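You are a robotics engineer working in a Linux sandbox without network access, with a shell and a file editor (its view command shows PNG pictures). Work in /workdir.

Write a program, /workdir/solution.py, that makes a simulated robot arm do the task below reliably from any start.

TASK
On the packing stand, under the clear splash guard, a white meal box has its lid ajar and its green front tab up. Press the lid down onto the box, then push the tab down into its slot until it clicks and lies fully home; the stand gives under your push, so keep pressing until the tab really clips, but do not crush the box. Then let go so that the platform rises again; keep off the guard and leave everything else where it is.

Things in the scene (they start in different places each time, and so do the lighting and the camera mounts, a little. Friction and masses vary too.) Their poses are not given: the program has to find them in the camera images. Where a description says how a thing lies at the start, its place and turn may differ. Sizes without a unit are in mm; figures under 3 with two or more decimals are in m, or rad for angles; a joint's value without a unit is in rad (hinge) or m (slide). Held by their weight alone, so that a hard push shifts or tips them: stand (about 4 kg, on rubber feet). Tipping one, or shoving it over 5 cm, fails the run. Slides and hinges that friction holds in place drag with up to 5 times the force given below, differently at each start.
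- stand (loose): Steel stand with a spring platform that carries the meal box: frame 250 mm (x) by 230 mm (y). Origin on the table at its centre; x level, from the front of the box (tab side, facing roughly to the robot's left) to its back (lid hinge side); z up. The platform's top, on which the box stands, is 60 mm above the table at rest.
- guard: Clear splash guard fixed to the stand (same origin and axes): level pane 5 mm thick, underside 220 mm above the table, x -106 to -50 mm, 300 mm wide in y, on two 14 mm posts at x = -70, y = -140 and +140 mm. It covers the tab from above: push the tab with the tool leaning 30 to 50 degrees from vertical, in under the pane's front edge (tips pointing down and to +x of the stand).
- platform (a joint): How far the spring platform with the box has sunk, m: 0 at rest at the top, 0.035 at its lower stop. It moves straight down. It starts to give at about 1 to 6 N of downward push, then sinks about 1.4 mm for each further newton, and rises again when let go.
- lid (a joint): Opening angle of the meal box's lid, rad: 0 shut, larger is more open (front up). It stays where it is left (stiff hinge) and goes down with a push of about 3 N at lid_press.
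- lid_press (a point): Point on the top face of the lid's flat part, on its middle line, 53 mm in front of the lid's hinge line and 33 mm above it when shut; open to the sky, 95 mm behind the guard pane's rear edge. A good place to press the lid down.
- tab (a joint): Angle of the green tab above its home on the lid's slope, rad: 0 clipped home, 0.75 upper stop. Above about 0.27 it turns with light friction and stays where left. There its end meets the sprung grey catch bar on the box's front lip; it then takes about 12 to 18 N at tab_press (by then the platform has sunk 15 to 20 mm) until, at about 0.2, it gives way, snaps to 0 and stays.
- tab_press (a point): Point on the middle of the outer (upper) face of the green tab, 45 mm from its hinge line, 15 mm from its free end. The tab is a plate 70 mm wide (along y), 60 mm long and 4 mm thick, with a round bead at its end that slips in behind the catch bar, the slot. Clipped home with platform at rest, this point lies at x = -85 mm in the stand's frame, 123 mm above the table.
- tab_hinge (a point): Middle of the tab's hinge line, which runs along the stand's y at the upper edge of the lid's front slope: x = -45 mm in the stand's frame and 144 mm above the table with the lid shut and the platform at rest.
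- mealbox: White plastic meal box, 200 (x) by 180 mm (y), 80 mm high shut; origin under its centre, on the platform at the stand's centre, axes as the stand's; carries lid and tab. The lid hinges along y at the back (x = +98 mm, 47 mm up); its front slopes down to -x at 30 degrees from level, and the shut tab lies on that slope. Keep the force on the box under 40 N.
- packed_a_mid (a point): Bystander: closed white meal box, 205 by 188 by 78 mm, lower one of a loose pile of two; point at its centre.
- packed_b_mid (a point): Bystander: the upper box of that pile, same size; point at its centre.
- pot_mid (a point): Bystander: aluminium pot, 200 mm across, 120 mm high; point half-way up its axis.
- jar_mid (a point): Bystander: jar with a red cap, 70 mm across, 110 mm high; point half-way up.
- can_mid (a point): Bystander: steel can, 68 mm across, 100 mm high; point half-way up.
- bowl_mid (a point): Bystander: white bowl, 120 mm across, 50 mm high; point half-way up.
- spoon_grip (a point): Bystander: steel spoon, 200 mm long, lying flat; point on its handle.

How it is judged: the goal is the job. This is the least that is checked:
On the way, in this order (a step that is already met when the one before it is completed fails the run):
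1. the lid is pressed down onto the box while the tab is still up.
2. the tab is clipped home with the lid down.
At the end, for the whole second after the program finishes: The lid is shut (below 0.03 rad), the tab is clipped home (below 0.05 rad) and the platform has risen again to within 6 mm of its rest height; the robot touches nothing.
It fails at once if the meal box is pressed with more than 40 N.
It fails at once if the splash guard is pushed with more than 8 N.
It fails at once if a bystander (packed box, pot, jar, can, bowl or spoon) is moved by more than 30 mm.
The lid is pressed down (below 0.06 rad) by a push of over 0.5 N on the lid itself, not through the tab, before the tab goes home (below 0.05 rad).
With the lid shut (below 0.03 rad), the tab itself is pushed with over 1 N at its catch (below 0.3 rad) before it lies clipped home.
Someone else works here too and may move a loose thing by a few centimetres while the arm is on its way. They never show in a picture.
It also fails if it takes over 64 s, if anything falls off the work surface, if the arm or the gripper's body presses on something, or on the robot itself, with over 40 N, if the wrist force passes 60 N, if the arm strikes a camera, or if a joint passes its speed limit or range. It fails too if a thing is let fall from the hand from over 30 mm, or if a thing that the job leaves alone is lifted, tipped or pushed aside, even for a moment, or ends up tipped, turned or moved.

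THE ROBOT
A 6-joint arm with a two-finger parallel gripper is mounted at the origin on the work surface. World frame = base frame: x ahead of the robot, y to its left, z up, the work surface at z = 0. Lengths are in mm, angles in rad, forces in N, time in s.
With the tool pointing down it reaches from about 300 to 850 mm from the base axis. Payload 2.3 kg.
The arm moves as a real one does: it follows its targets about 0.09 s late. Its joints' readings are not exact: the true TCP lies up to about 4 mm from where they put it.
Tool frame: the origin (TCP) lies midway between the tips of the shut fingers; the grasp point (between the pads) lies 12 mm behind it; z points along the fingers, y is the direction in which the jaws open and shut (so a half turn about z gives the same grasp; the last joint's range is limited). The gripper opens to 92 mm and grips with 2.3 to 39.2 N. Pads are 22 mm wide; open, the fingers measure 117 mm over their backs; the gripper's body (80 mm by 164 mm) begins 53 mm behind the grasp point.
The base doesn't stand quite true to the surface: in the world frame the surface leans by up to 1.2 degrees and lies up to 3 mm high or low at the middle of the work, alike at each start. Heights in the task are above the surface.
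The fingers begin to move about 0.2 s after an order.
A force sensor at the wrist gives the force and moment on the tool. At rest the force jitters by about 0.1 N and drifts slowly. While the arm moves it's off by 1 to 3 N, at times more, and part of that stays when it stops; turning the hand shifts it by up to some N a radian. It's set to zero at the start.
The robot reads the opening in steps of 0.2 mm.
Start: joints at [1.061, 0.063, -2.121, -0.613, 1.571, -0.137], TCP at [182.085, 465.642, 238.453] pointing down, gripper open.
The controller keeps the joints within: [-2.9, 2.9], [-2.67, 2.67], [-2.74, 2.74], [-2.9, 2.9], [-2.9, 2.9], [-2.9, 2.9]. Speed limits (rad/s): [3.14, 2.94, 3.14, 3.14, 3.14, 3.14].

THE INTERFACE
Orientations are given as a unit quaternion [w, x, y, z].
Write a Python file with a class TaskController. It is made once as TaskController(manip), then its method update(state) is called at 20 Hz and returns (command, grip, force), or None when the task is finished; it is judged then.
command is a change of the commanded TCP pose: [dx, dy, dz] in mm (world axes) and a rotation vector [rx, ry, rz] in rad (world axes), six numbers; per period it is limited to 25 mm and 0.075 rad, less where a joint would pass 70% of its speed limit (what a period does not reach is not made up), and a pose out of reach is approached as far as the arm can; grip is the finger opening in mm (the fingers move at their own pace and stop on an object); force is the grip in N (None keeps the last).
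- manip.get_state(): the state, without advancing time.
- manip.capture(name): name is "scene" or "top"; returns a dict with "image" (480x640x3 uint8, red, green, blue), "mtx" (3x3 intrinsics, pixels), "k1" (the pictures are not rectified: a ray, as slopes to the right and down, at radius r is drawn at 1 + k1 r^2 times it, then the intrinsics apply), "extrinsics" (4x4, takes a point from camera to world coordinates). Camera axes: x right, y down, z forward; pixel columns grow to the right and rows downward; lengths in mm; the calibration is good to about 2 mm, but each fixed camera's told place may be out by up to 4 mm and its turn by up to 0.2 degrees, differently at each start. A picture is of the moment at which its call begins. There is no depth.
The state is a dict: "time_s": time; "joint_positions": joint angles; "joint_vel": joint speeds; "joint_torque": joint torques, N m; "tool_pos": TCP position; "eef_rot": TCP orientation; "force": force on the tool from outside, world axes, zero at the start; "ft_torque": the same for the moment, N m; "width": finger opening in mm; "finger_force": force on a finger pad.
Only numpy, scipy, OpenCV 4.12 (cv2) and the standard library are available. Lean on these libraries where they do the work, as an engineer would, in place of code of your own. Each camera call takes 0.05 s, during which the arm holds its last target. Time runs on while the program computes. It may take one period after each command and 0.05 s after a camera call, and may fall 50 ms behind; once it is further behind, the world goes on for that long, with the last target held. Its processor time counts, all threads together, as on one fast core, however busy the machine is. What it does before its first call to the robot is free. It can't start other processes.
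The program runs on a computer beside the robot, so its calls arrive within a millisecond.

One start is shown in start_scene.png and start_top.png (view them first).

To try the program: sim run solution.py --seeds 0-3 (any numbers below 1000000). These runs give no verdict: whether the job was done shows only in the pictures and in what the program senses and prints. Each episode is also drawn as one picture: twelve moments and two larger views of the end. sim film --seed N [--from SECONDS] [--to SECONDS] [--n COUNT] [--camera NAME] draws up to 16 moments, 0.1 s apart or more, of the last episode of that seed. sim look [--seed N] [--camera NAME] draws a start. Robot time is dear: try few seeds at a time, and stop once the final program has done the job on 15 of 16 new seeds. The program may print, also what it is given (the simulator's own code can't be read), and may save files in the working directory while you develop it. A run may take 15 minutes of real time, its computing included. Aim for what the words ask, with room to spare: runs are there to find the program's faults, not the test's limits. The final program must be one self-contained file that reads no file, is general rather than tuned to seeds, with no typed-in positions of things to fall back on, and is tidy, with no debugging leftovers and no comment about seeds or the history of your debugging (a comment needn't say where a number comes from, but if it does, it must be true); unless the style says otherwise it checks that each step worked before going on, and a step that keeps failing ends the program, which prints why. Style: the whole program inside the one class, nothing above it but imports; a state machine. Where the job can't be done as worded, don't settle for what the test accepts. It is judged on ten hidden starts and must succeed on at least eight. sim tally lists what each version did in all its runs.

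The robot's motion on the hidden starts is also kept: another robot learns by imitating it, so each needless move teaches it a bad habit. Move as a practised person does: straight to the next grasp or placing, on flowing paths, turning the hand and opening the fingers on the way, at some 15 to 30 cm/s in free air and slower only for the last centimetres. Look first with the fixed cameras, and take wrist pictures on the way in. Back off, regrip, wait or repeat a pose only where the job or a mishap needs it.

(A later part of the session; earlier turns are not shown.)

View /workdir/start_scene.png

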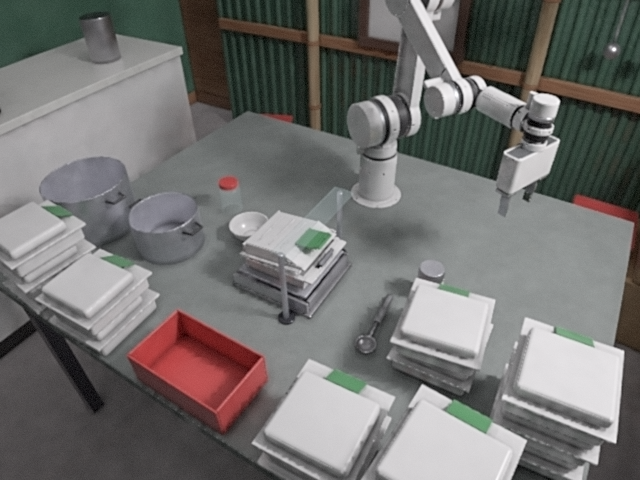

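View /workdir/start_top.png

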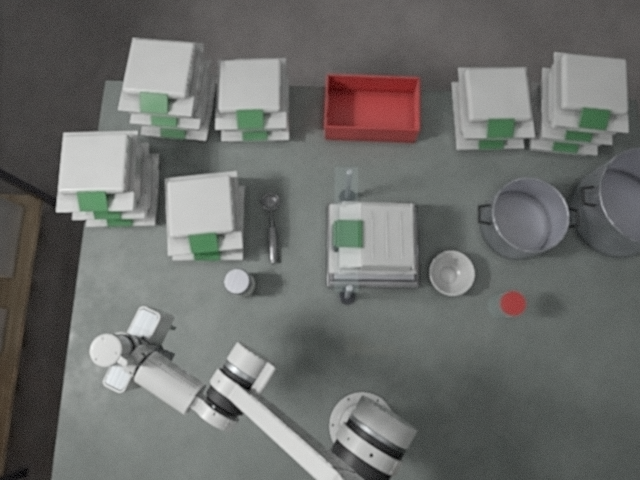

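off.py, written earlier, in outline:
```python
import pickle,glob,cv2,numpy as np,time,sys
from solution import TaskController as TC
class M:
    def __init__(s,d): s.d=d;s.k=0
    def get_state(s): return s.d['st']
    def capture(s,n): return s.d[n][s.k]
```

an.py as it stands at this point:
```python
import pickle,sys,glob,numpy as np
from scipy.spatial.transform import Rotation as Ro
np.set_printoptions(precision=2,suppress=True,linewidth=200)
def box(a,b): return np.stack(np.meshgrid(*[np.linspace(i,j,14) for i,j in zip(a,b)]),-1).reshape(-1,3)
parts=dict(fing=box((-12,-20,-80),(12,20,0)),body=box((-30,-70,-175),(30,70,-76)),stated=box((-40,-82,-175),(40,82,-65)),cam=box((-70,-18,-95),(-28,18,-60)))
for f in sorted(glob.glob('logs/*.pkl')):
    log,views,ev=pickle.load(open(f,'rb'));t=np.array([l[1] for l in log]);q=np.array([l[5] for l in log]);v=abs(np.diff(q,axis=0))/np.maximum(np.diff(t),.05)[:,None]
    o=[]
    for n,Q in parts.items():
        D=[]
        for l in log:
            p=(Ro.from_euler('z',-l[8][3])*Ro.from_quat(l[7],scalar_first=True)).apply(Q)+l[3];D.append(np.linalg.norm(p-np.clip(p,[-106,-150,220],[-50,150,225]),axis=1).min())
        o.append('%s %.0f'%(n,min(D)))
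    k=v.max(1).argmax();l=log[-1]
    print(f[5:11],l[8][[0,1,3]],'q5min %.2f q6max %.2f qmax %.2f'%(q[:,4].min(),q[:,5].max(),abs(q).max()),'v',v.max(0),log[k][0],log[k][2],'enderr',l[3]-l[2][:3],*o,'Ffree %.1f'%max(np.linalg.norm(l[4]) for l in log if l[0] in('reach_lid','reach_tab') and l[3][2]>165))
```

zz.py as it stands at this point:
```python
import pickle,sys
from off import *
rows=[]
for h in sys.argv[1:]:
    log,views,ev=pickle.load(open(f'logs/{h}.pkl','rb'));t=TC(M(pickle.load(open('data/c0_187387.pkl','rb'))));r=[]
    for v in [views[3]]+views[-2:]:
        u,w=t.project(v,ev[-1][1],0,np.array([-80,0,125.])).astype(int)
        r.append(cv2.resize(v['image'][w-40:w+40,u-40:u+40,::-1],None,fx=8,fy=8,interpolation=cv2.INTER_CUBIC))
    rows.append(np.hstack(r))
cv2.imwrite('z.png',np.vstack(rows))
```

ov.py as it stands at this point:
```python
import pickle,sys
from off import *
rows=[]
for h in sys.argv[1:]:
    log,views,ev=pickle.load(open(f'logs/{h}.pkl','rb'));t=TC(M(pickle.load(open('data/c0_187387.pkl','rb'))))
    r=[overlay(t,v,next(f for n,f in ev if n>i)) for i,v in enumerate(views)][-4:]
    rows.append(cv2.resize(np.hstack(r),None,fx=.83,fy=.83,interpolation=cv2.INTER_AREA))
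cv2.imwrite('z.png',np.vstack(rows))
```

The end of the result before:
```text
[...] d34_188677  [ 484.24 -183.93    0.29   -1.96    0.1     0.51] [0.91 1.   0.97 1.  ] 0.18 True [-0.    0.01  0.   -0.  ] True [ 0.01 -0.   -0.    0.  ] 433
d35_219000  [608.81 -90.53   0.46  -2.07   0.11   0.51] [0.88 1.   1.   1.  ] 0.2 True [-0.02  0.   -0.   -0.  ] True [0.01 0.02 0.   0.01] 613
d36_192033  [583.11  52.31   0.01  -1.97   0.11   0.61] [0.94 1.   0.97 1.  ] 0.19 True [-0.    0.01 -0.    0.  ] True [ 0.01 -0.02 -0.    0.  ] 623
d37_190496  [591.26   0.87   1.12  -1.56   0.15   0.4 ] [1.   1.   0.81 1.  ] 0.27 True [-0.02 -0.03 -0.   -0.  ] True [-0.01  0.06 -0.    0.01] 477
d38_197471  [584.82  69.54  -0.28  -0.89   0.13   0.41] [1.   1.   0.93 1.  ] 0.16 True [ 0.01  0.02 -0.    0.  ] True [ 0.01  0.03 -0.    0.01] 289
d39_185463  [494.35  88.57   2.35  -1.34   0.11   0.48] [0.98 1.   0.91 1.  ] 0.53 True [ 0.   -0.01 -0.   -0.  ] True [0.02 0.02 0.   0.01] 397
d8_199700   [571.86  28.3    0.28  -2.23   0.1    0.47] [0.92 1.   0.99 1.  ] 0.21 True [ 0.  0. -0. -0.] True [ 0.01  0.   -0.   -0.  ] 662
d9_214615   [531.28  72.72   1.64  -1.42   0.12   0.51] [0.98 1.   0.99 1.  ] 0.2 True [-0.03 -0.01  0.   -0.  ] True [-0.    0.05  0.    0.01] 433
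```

```bash
cd /workdir; cat > mv.py <<'E'
from off import *
rng=np.random.default_rng(0);E=[];bad=0;L=[]
for f in sorted(glob.glob('data/*.pkl')):
    d=pickle.load(open(f,'rb'));t=TC(M(d));fit=t.search();t.manip.k=1
    for k in range(6):
        a=rng.uniform(0,6.3);r=rng.uniform(5,55);t.fit=fit.copy();t.fit[:2]+=r*np.array([np.cos(a),np.sin(a)]);t.fit[3]+=rng.uniform(-.2,.2)*(k%2)
        t0=time.process_time();ok=t.glance();e=t.fit-fit;E.append([np.hypot(*e[:2]),abs(e[3]),abs(e[4]),time.process_time()-t0])
        if not ok or E[-1][0]>3 or E[-1][1]>.025: print(f,ok,round(r),e[:6])
    t.fit=fit.copy();t.fit[4]=0;ok=t.glance();e=t.fit-fit
    if not ok or abs(e[4])>.02 or np.hypot(*e[:2])>3: print('lid',f,ok,e[:6])
print(np.percentile(E,[50,90,100],axis=0))
E
python3 mv.py
```

```text
lid data/c3_216787.pkl True [-0.017  0.013  0.013 -0.    -0.022  0.12 ]
data/d24_217056.pkl True 5 [ 4.187  2.923  0.129  0.     0.03  -0.045]
data/d31_209247.pkl True 6 [ 3.461  4.324  0.146 -0.     0.025 -0.027]
[[0.217 0.002 0.002 0.073]
 [0.592 0.007 0.006 0.09 ]
 [5.539 0.009 0.03  0.135]]
```

```bash
cd /workdir; ls -l --time-style=full-iso data | grep -E "d(8|18|38|11|39)_" ; for s in 10 11 12 13 18 19 20 21 22 23 38 39 40 41; do sim look --seed $s --camera top | tail -1 | sed "s/^/$s /"; done > looks.txt; python3 - <<'E'
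import pickle,cv2,glob,numpy as np
D={f:pickle.load(open(f,'rb'))['top'][0]['image'][...,::-1] for f in glob.glob('data/d*.pkl')}
for l in open('looks.txt'):
    im=cv2.resize(cv2.imread(l.split()[-1]),(640,480)).astype(float);print(l.split()[0],min(D,key=lambda f:abs(D[f]-im).mean()))
E
```

```text
-rw-r--r-- 1 agent agent 3688548 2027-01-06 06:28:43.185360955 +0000 d11_202996.pkl
-rw-r--r-- 1 agent agent 3688548 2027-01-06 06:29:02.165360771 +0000 d18_211119.pkl
-rw-r--r-- 1 agent agent 3688548 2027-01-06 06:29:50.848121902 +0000 d38_197471.pkl
-rw-r--r-- 1 agent agent 3688548 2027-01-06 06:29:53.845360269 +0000 d39_185463.pkl
-rw-r--r-- 1 agent agent 3688548 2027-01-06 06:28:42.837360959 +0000 d8_199700.pkl
10 data/d10_186648.pkl
11 data/d11_202996.pkl
12 data/d8_199700.pkl
13 data/d9_214615.pkl
18 data/d16_220755.pkl
19 data/d18_211119.pkl
20 data/d17_189703.pkl
21 data/d19_216921.pkl
22 data/d20_186770.pkl
23 data/d22_197509.pkl
38 data/d37_190496.pkl
39 data/d36_192033.pkl
40 data/d38_197471.pkl
41 data/d39_185463.pkl
```

```bash
cd /workdir; mv logs/* old/; python3 mk.py; sim run dev.py --seeds 11,12,19,40 | grep -v press_lid; python3 an.py
```

```text
seed 11: ran (10.9 s)
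  peaks (forces smoothed over 0.04 s; joint_speed as a share of its limit): {'wrist_N': 20.98, 'joint_speed': 0.37}
  printed:
    search [453.99   68.839   0.343  -1.667   0.099   0.627  -1.089   0.037  -1.298  -0.265]
    t=2.35 ('scene',) True d [ 0.013  0.001 -0.016 -0.   ] lid/tab [0.101 0.625] [0.88 1.  ] cpu 0.050
    t=5.30 ('scene',) True d [ 0.002  0.012 -0.009 -0.   ] lid/tab [0.008 0.627] [0.84 1.  ] cpu 0.036
    t=6.25 ('scene',) True d [-0.008  0.009  0.002 -0.   ] lid/tab [0.007 0.636] [0.87 1.  ] cpu 0.039
    inspect (array([ 0.404, -0.269, -0.185, -0.003]), array([0.011, 0.004]), array([0.87, 1.  ]))
    Done: the lid is shut, the tab is home and the platform is up.
    id 202996
    press_tab 175:-0(1) 173:0(0) 171:-0(0) 169:0(1) 167:0(0) 165:-1(1) 162:3(3) 160:4(4) 157:4(4) 155:4(4) 152:3(4) 149:4(5) 146:3(4) 144:4(1) 141:7(2) 138:8(3) 136:9(4) 134:11(4) 132:12(4) 129:13(4) 127:15(4) 124:15(4) 122:15(5) 119:4(1) 117:11(5) 114:13(4) 112:14(9)
seed 12: ran (18.9 s)
  peaks (forces smoothed over 0.04 s; joint_speed as a share of its limit): {'wrist_N': 21.77, 'joint_speed': 0.46}
  printed:
    search [571.96   28.281   0.247  -2.225   0.101   0.469  -0.55    0.145  -0.447  -0.106]
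    t=2.75 ('scene',) True d [ 0.005  0.002 -0.009 -0.   ] lid/tab [0.101 0.473] [0.99 1.  ] cpu 0.058
    t=5.70 ('scene',) True d [-0.023  0.037 -0.003 -0.   ] lid/tab [0.006 0.454] [0.99 1.  ] cpu 0.043
    t=6.65 ('scene',) True d [ 0.001  0.019 -0.015 -0.   ] lid/tab [0.005 0.457] [0.83 1.  ] cpu 0.037
    inspect (array([ 0.682, -0.184,  0.239, -0.007]), array([0.006, 0.308]), array([0.82, 1.  ]))
    Trying again: the tab did not clip.
    inspect (array([ 0.138,  0.098,  0.207, -0.001]), array([0.006, 0.3  ]), array([0.82, 1.  ]))
    Trying again: the tab did not clip.
    inspect (array([ 0.087,  0.06 ,  0.134, -0.002]), array([0.007, 0.23 ]), array([0.81, 1.  ]))
    Stopped: the tab did not clip.
    id 199700
    press_tab 175:0(0) 172:-1(1) 170:1(0) 168:0(1) 166:0(0) 164:0(1) 162:1(1) 160:0(0) 157:0(0) 155:0(0) 152:3(1) 149:3(3) 147:3(4) 144:4(4) 141:4(2) 137:8(1) 135:5(2) 133:7(2) 131:9(2) 129:10(3) 127:12(3) 124:13(5) 122:15(5) 119:16(5) 117:17(6) 115:17(7) 112:13(6) 109:33(7) 107:12(2) 106:13(2) 173:-0(0) 171:-0(0) 170:0(1) 168:-1(1) 167:-0(1) 165:0(1) 163:-0(1) 160:0(1) 158:0(1) 155:0(0) 152:0(0) 149:0(0) 146:1(1) 143:0(0) 140:0(1) 137:0(1) 134:-0(1) 132:-0(1) 129:-0(1) 127:0(0) 125:7(1) 122:4(2) 120:6(3) 118:9(3) 115:9(4) 113:11(5) 111:12(4) 109:13(3) 107:15(3) 105:16(5) 103:17(6) 101:18(7) 99:20(7) 97:19(4) 173:-1(0) 171:-0(0) 170:0(1) 168:1(1) 167:0(1) 165:0(0) 163:-0(1) 160:-0(1) 158:-0(0) 155:-0(1) 152:0(0) 149:-0(1) 146:-0(0) 143:0(0) 140:-0(1) 137:-0(0) 134:-0(1) 132:0(1) 129:0(1) 127:1(0) 125:4(1) 122:4(2) 120:6(3) 118:8(4) 115:9(4) 113:11(5) 111:13(4) 109:14(3) 107:15(2) 105:17(5) 103:17(6) 101:18(6) 99:20(6) 98:20(4)
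seed 19: ran (16.6 s)
  peaks (forces smoothed over 0.04 s; joint_speed as a share of its limit): {'wrist_N': 33.32, 'joint_speed': 0.34}
  printed:
    search [572.399 181.17    2.067  -1.705   0.106   0.586  -0.587  -0.851  -0.208  -1.125]
    t=2.35 ('scene',) True d [ 0.006 -0.005 -0.005 -0.   ] lid/tab [0.106 0.592] [0.97 1.  ] cpu 0.057
    t=5.30 ('scene',) True d [-0.018  0.005  0.008 -0.   ] lid/tab [0.005 0.598] [0.95 1.  ] cpu 0.038
    t=6.25 ('scene',) True d [-0.008  0.022 -0.008 -0.   ] lid/tab [0.004 0.609] [0.93 1.  ] cpu 0.064
    inspect (array([-0.142, -0.202, -0.652, -0.004]), array([0.011, 0.227]), array([0.98, 1.  ]))
    Trying again: the tab did not clip.
    inspect (array([-0.138,  0.123, -0.114,  0.001]), array([0.011, 0.184]), array([0.98, 1.  ]))
    Trying again: the tab did not clip.
    inspect (array([-0.215,  0.022, -0.267,  0.001]), array([0.011, 0.181]), array([0.98, 1.  ]))
    Stopped: the tab did not clip.
    id 211119
    press_tab 175:-0(1) 172:0(0) 170:-1(1) 168:-1(0) 166:-1(0) 165:0(0) 163:0(0) 160:-0(0) 157:6(4) 155:5(5) 153:5(5) 150:5(5) 148:5(6) 145:4(3) 142:5(3) 139:26(9) 138:18(5) 137:15(4) 136:18(4) 135:29(11) 134:34(11) 134:27(5) 173:0(1) 171:-0(1) 169:-0(0) 168:-0(1) 166:-0(1) 164:0(0) 162:-0(0) 160:0(0) 157:0(0) 155:-1(0) 152:-0(1) 149:0(0) 146:-1(1) 143:-1(1) 140:13(4) 139:21(8) 138:17(4) 137:17(2) 136:22(7) 135:29(11) 134:29(7) 134:23(1) 173:-1(1) 171:-1(1) 169:-0(1) 168:0(0) 166:-0(1) 164:-0(0) 163:-0(1) 160:0(0) 157:-0(0) 154:-1(0) 152:-1(1) 149:-0(0) 146:-0(0) 143:-0(1) 141:16(5) 139:21(7) 138:16(3) 137:17(3) 136:23(7) 135:30(11) 134:28(5) 134:23(1)
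seed 40: ran (11.4 s)
  peaks (forces smoothed over 0.04 s; joint_speed as a share of its limit): {'wrist_N': 21.2, 'joint_speed': 0.5}
  printed:
    search [584.728  69.476  -0.309  -0.89    0.128   0.412   1.048   0.987   0.444   1.33 ]
    t=2.40 ('scene',) True d [ 0.011  0.019 -0.008 -0.   ] lid/tab [0.128 0.419] [0.91 1.  ] cpu 0.046
    t=5.50 ('scene',) True d [ 0.056 -0.01  -0.035 -0.   ] lid/tab [0.02  0.428] [0.89 1.  ] cpu 0.043
    t=6.45 ('scene',) True d [ 0.001  0.02  -0.013 -0.   ] lid/tab [0.02  0.425] [0.89 1.  ] cpu 0.038
    inspect (array([ 0.202, -0.177, -0.223,  0.   ]), array([ 0.024, -0.012]), array([0.82, 1.  ]))
    Done: the lid is shut, the tab is home and the platform is up.
    id 197471
    press_tab 171:-0(0) 168:-0(0) 166:-0(0) 165:-0(0) 164:0(0) 164:0(0) 162:-0(1) 160:0(1) 157:-0(0) 154:-0(0) 152:4(3) 149:5(6) 147:6(7) 143:6(3) 140:6(1) 138:6(2) 137:8(3) 134:8(4) 132:9(5) 130:11(6) 128:12(6) 125:13(6) 123:14(6) 121:15(7) 119:16(6) 117:17(5) 115:15(6) 112:12(0) 110:12(4) 108:15(3) 106:16(3)
seed 11 drawn, picture: /workdir/pics/film_58_11.png
seed 12 drawn, picture: /workdir/pics/film_58_12.png
seed 19 drawn, picture: /workdir/pics/film_58_19.png
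seed 40 drawn, picture: /workdir/pics/film_58_40.png
4 run
197471 [584.8   69.5   -0.89] q5min 0.82 q6max 1.29 qmax 2.27 v [0.65 1.22 0.57 1.58 0.76 0.61] let_go [-140.25   -0.01  221.74    0.      0.5 ] enderr [0.81 1.14 2.39] fing 15 body 12 stated 0 cam 23 Ffree 2.7
199700 [572.76  28.25  -2.23] q5min 1.09 q6max 2.61 qmax 2.61 v [0.55 0.81 1.45 1.09 0.55 0.96] reach_tab [-129.51    0.    271.49    0.      0.32] enderr [0.35 0.09 0.19] fing 13 body 13 stated 0 cam 25 Ffree 2.7
202996 [454.    68.86  -1.67] q5min 0.93 q6max 2.30 qmax 2.44 v [0.77 0.77 0.66 1.17 0.66 0.83] reach_tab [ 39.34  -0.13 211.77   0.     0.01] enderr [ 0.61  0.03 -0.52] fing 13 body 13 stated 0 cam 25 Ffree 3.0
211119 [572.1  181.11  -1.71] q5min 0.97 q6max 2.40 qmax 2.40 v [0.55 0.6  1.07 0.88 0.71 0.99] reach_tab [-128.54    0.    271.67    0.      0.31] enderr [0.23 0.18 0.3 ] fing 13 body 11 stated 0 cam 25 Ffree 2.5
```

```bash
cd /workdir; python3 zz.py 199700 197471 211119; cp z.png z2.png; python3 ov.py 199700 197471; sim film --seed 19 --from 7.4 --to 8.2 --n 4 --camera scene
```

View /workdir/z2.png

View /workdir/z.png

```text
picture: /workdir/pics/part_1_19.png
```

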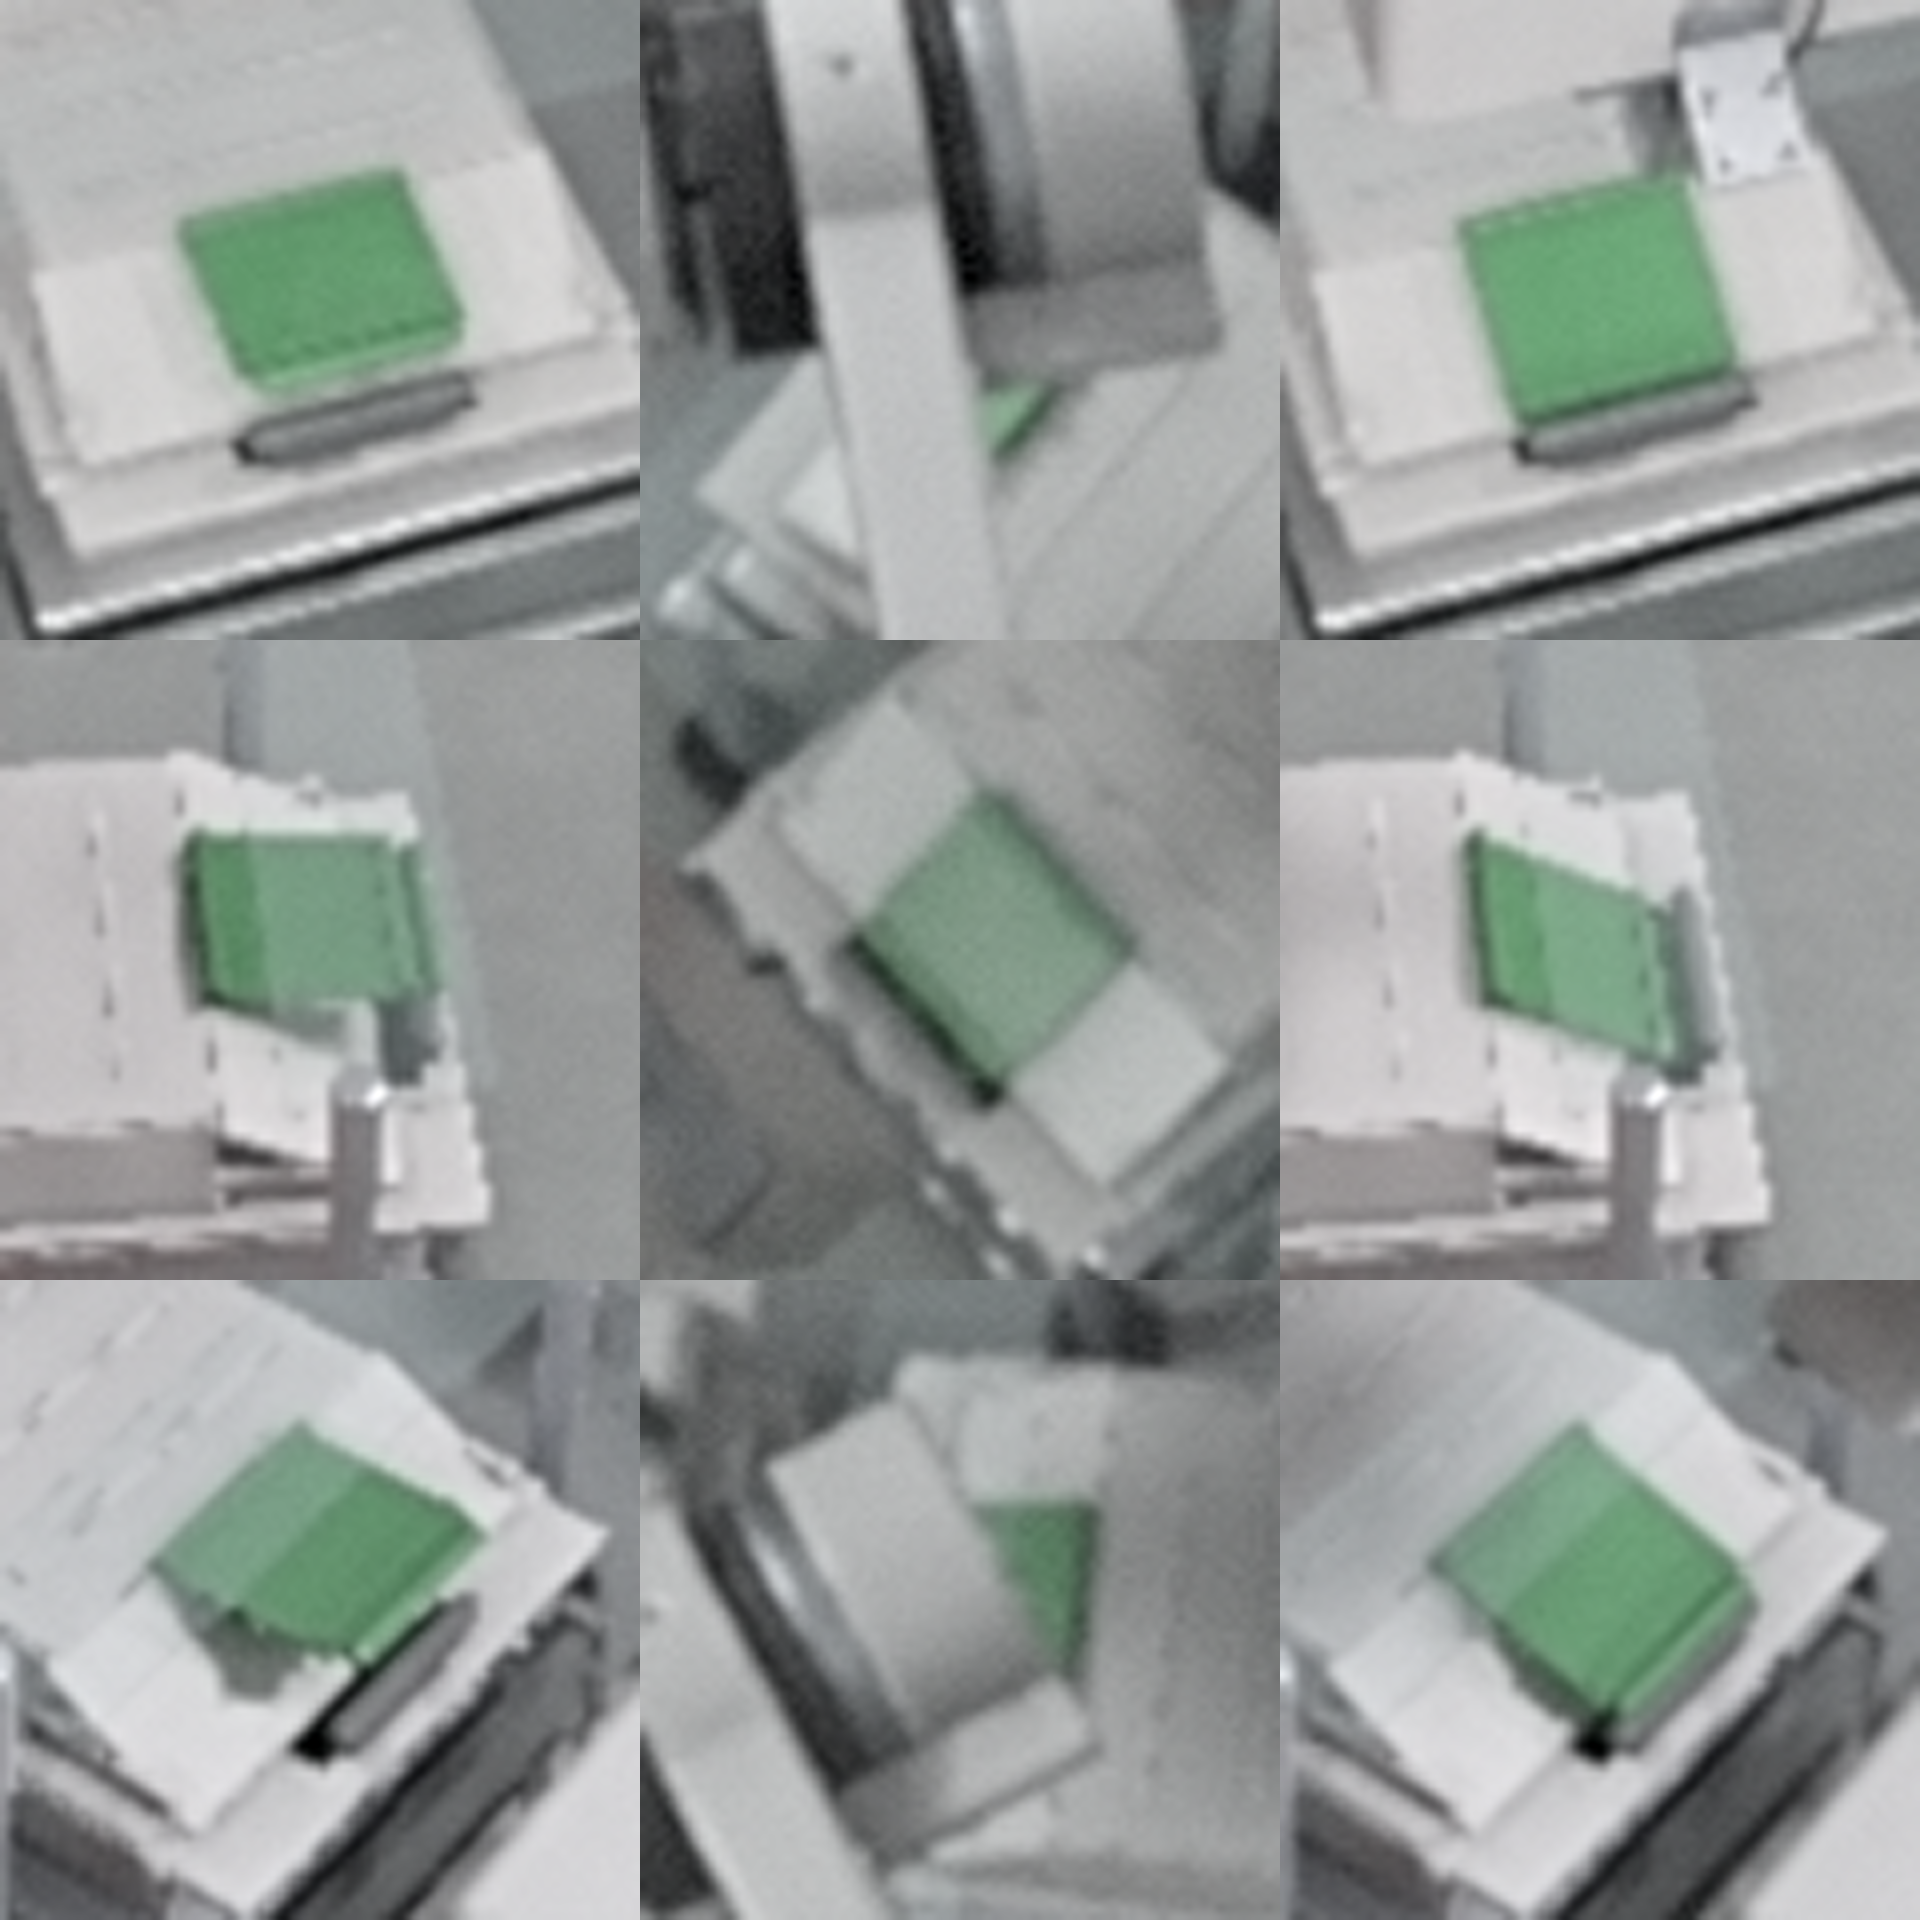

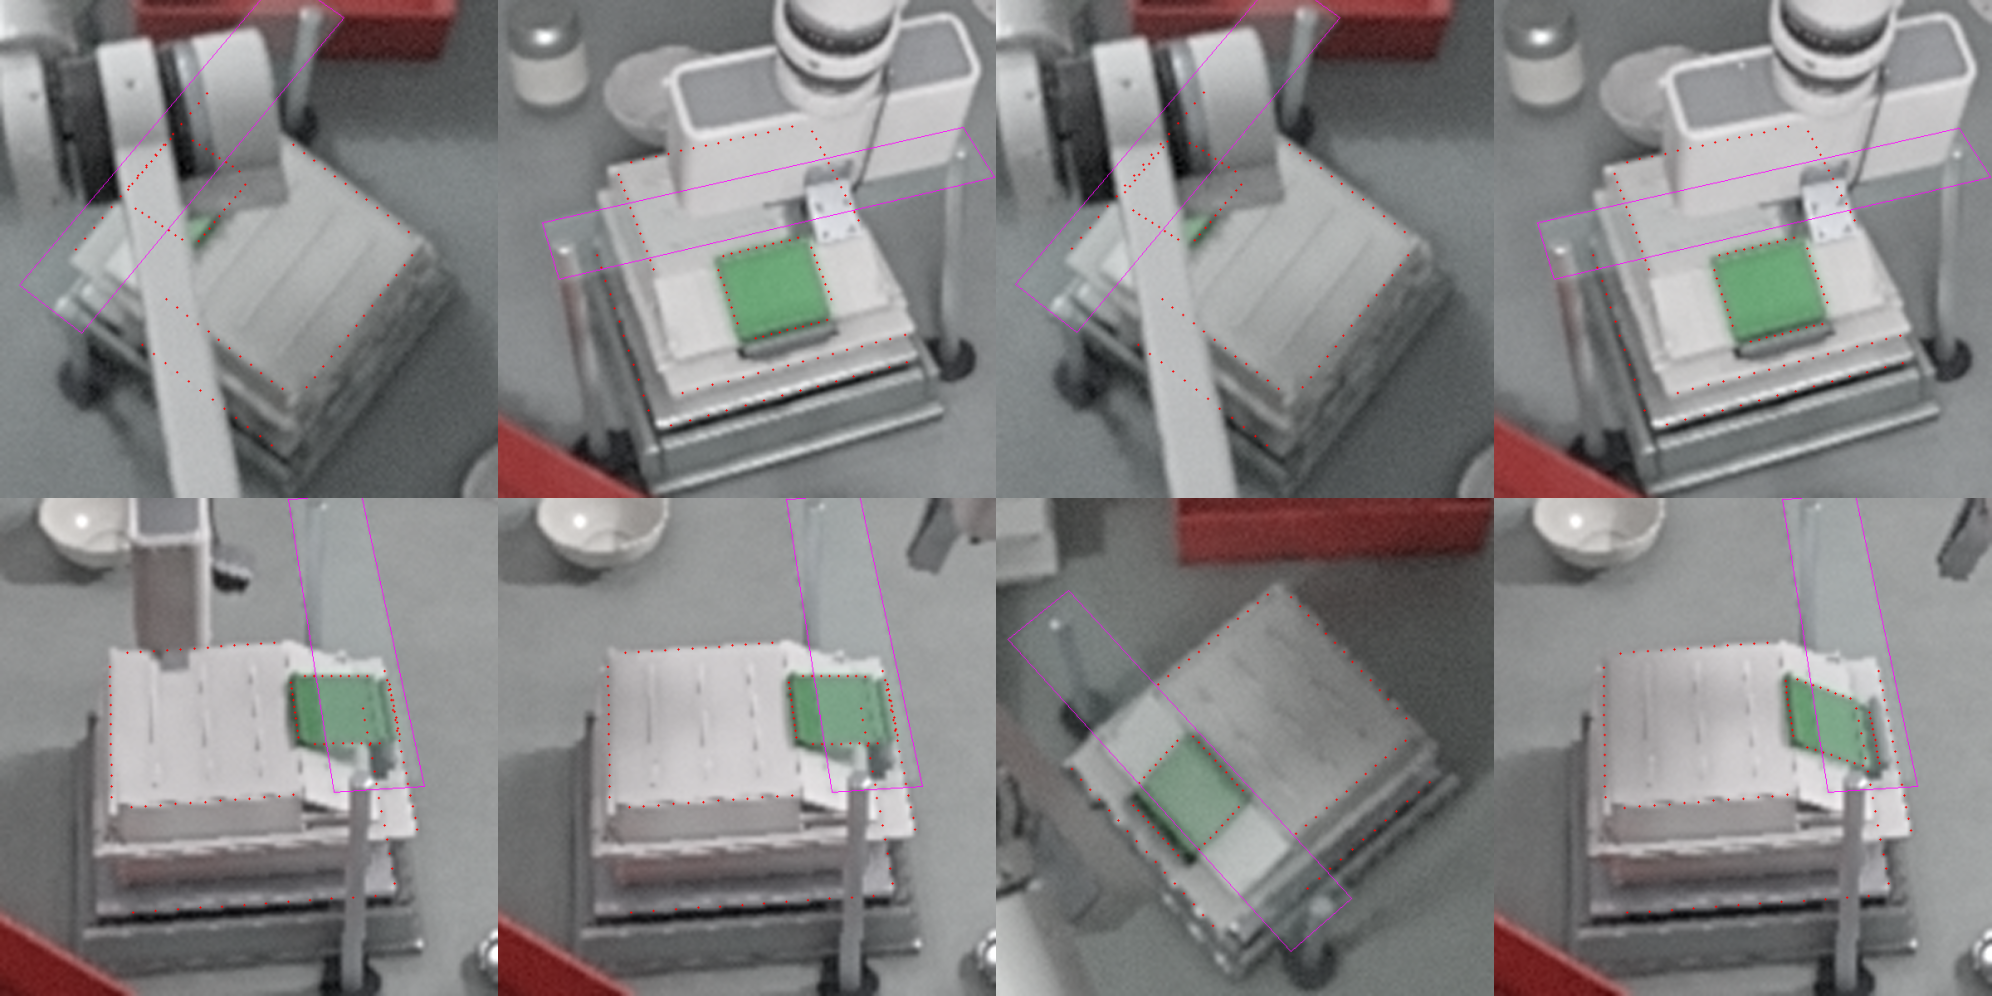

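View /workdir/pics/part_1_19.png

```bash
cd /workdir; cat > ins.py <<'E'
from off import *
d0=pickle.load(open('data/c0_187387.pkl','rb'));t=TC(M(d0))
class X:
    def capture(s,n): return s.v
t.manip=X()
def prep(v): t.manip.v=v;return t.capture(v['name'])
for f in sorted(glob.glob('logs/*.pkl')+glob.glob('old/*.pkl')):
    log,views,ev=pickle.load(open(f,'rb'));vs=[prep(v) for v in views[:2]];f0=t.refine(vs,np.r_[ev[0][1][:2],0,ev[0][1][3:6],0,0,0,0],t.FIRST_SPREAD,(6,4,3))
    for (n0,_),(n,g) in zip(ev,ev[1:]):
        if n-n0==2:
            vs=[prep(v) for v in views[n0:n]];o=[]
            for a in(0,.22):
                g=f0.copy();g[4:6]=0,a;sp=t.FINAL_SPREAD.copy();sp[5]=.005
                h=t.refine(vs,g,sp,(4,3));o.append(np.r_[[t.support(v,h)[1] for v in vs],t.support(vs[1],h)[0],h[4],h[2]-f0[2]].round(3))
            print(f,f0[3].round(2),*o,round(o[0][:2].sum()-o[1][:2].sum(),2))
E
python3 ins.py
```

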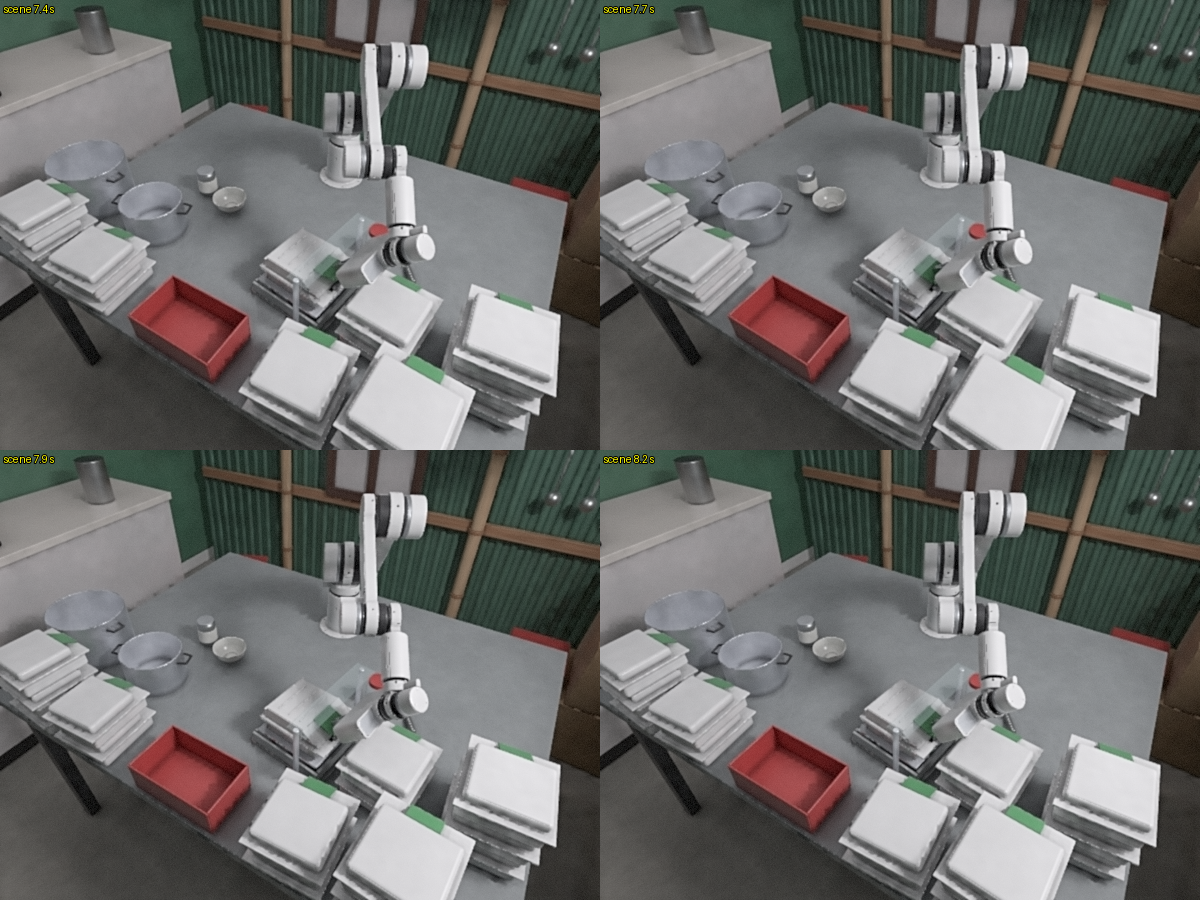

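```text
logs/197471.pkl -0.89 [ 1.     1.     0.819  0.015 -0.162] [ 0.722  0.611  0.681 -0.019  1.313] 0.67
logs/199700.pkl -2.23 [0.111 1.    0.819 0.013 0.078] [0.111 1.    0.802 0.015 0.055] 0.0
logs/199700.pkl -2.23 [0.111 1.    0.828 0.015 0.492] [0.111 1.    0.81  0.016 0.33 ] 0.0
logs/199700.pkl -2.23 [0.111 1.    0.828 0.015 0.504] [0.111 1.    0.81  0.015 0.502] 0.0
logs/202996.pkl -1.67 [ 0.833  1.     0.871  0.01  -0.192] [ 0.528  0.639  0.767 -0.    -0.411] 0.67
logs/211119.pkl -1.7 [ 0.333  0.722  0.897  0.013 -0.258] [ 0.361  1.     0.983  0.01  -0.548] -0.31
logs/211119.pkl -1.7 [ 0.361  0.75   0.905  0.013 -0.377] [ 0.361  1.     0.983  0.01  -0.715] -0.25
logs/211119.pkl -1.7 [ 0.361  0.694  0.888  0.013 -0.553] [ 0.361  1.     0.983  0.011 -1.002] -0.31
old/176758.pkl -1.95 [ 1.     0.75   0.914  0.003 -0.117] [ 0.667  0.5    0.836 -0.001 -0.498] 0.58
old/186802.pkl -1.73 [ 1.     1.     1.     0.004 -0.296] [ 0.722  0.75   0.922 -0.004 -0.59 ] 0.53
old/187387.pkl -1.77 [0.722 0.861 0.879 0.005 0.026] [ 1.     1.     0.931  0.004 -0.464] -0.42
old/187387.pkl -1.77 [ 1.     1.     0.922  0.008 -0.706] [ 0.694  0.722  0.836 -0.003 -1.126] 0.58
old/190564.pkl -1.16 [ 1.     1.     0.879  0.013 -0.287] [ 0.778  0.556  0.75   0.001 -0.693] 0.67
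old/194380.pkl -1.21 [ 1.     1.     0.888  0.004 -0.141] [ 0.722  0.667  0.767 -0.003 -1.446] 0.61
old/203888.pkl -2.22 [1.    0.417 0.56  0.001 0.001] [ 0.722  0.306  0.543 -0.009 -0.262] 0.39
old/207802.pkl -1.5 [ 1.     1.     0.871  0.009 -0.065] [ 0.722  0.667  0.784 -0.002 -0.78 ] 0.61
old/216787.pkl -1.86 [ 1.     0.889  0.897  0.01  -0.618] [ 0.722  0.806  0.871  0.001 -1.228] 0.36
```

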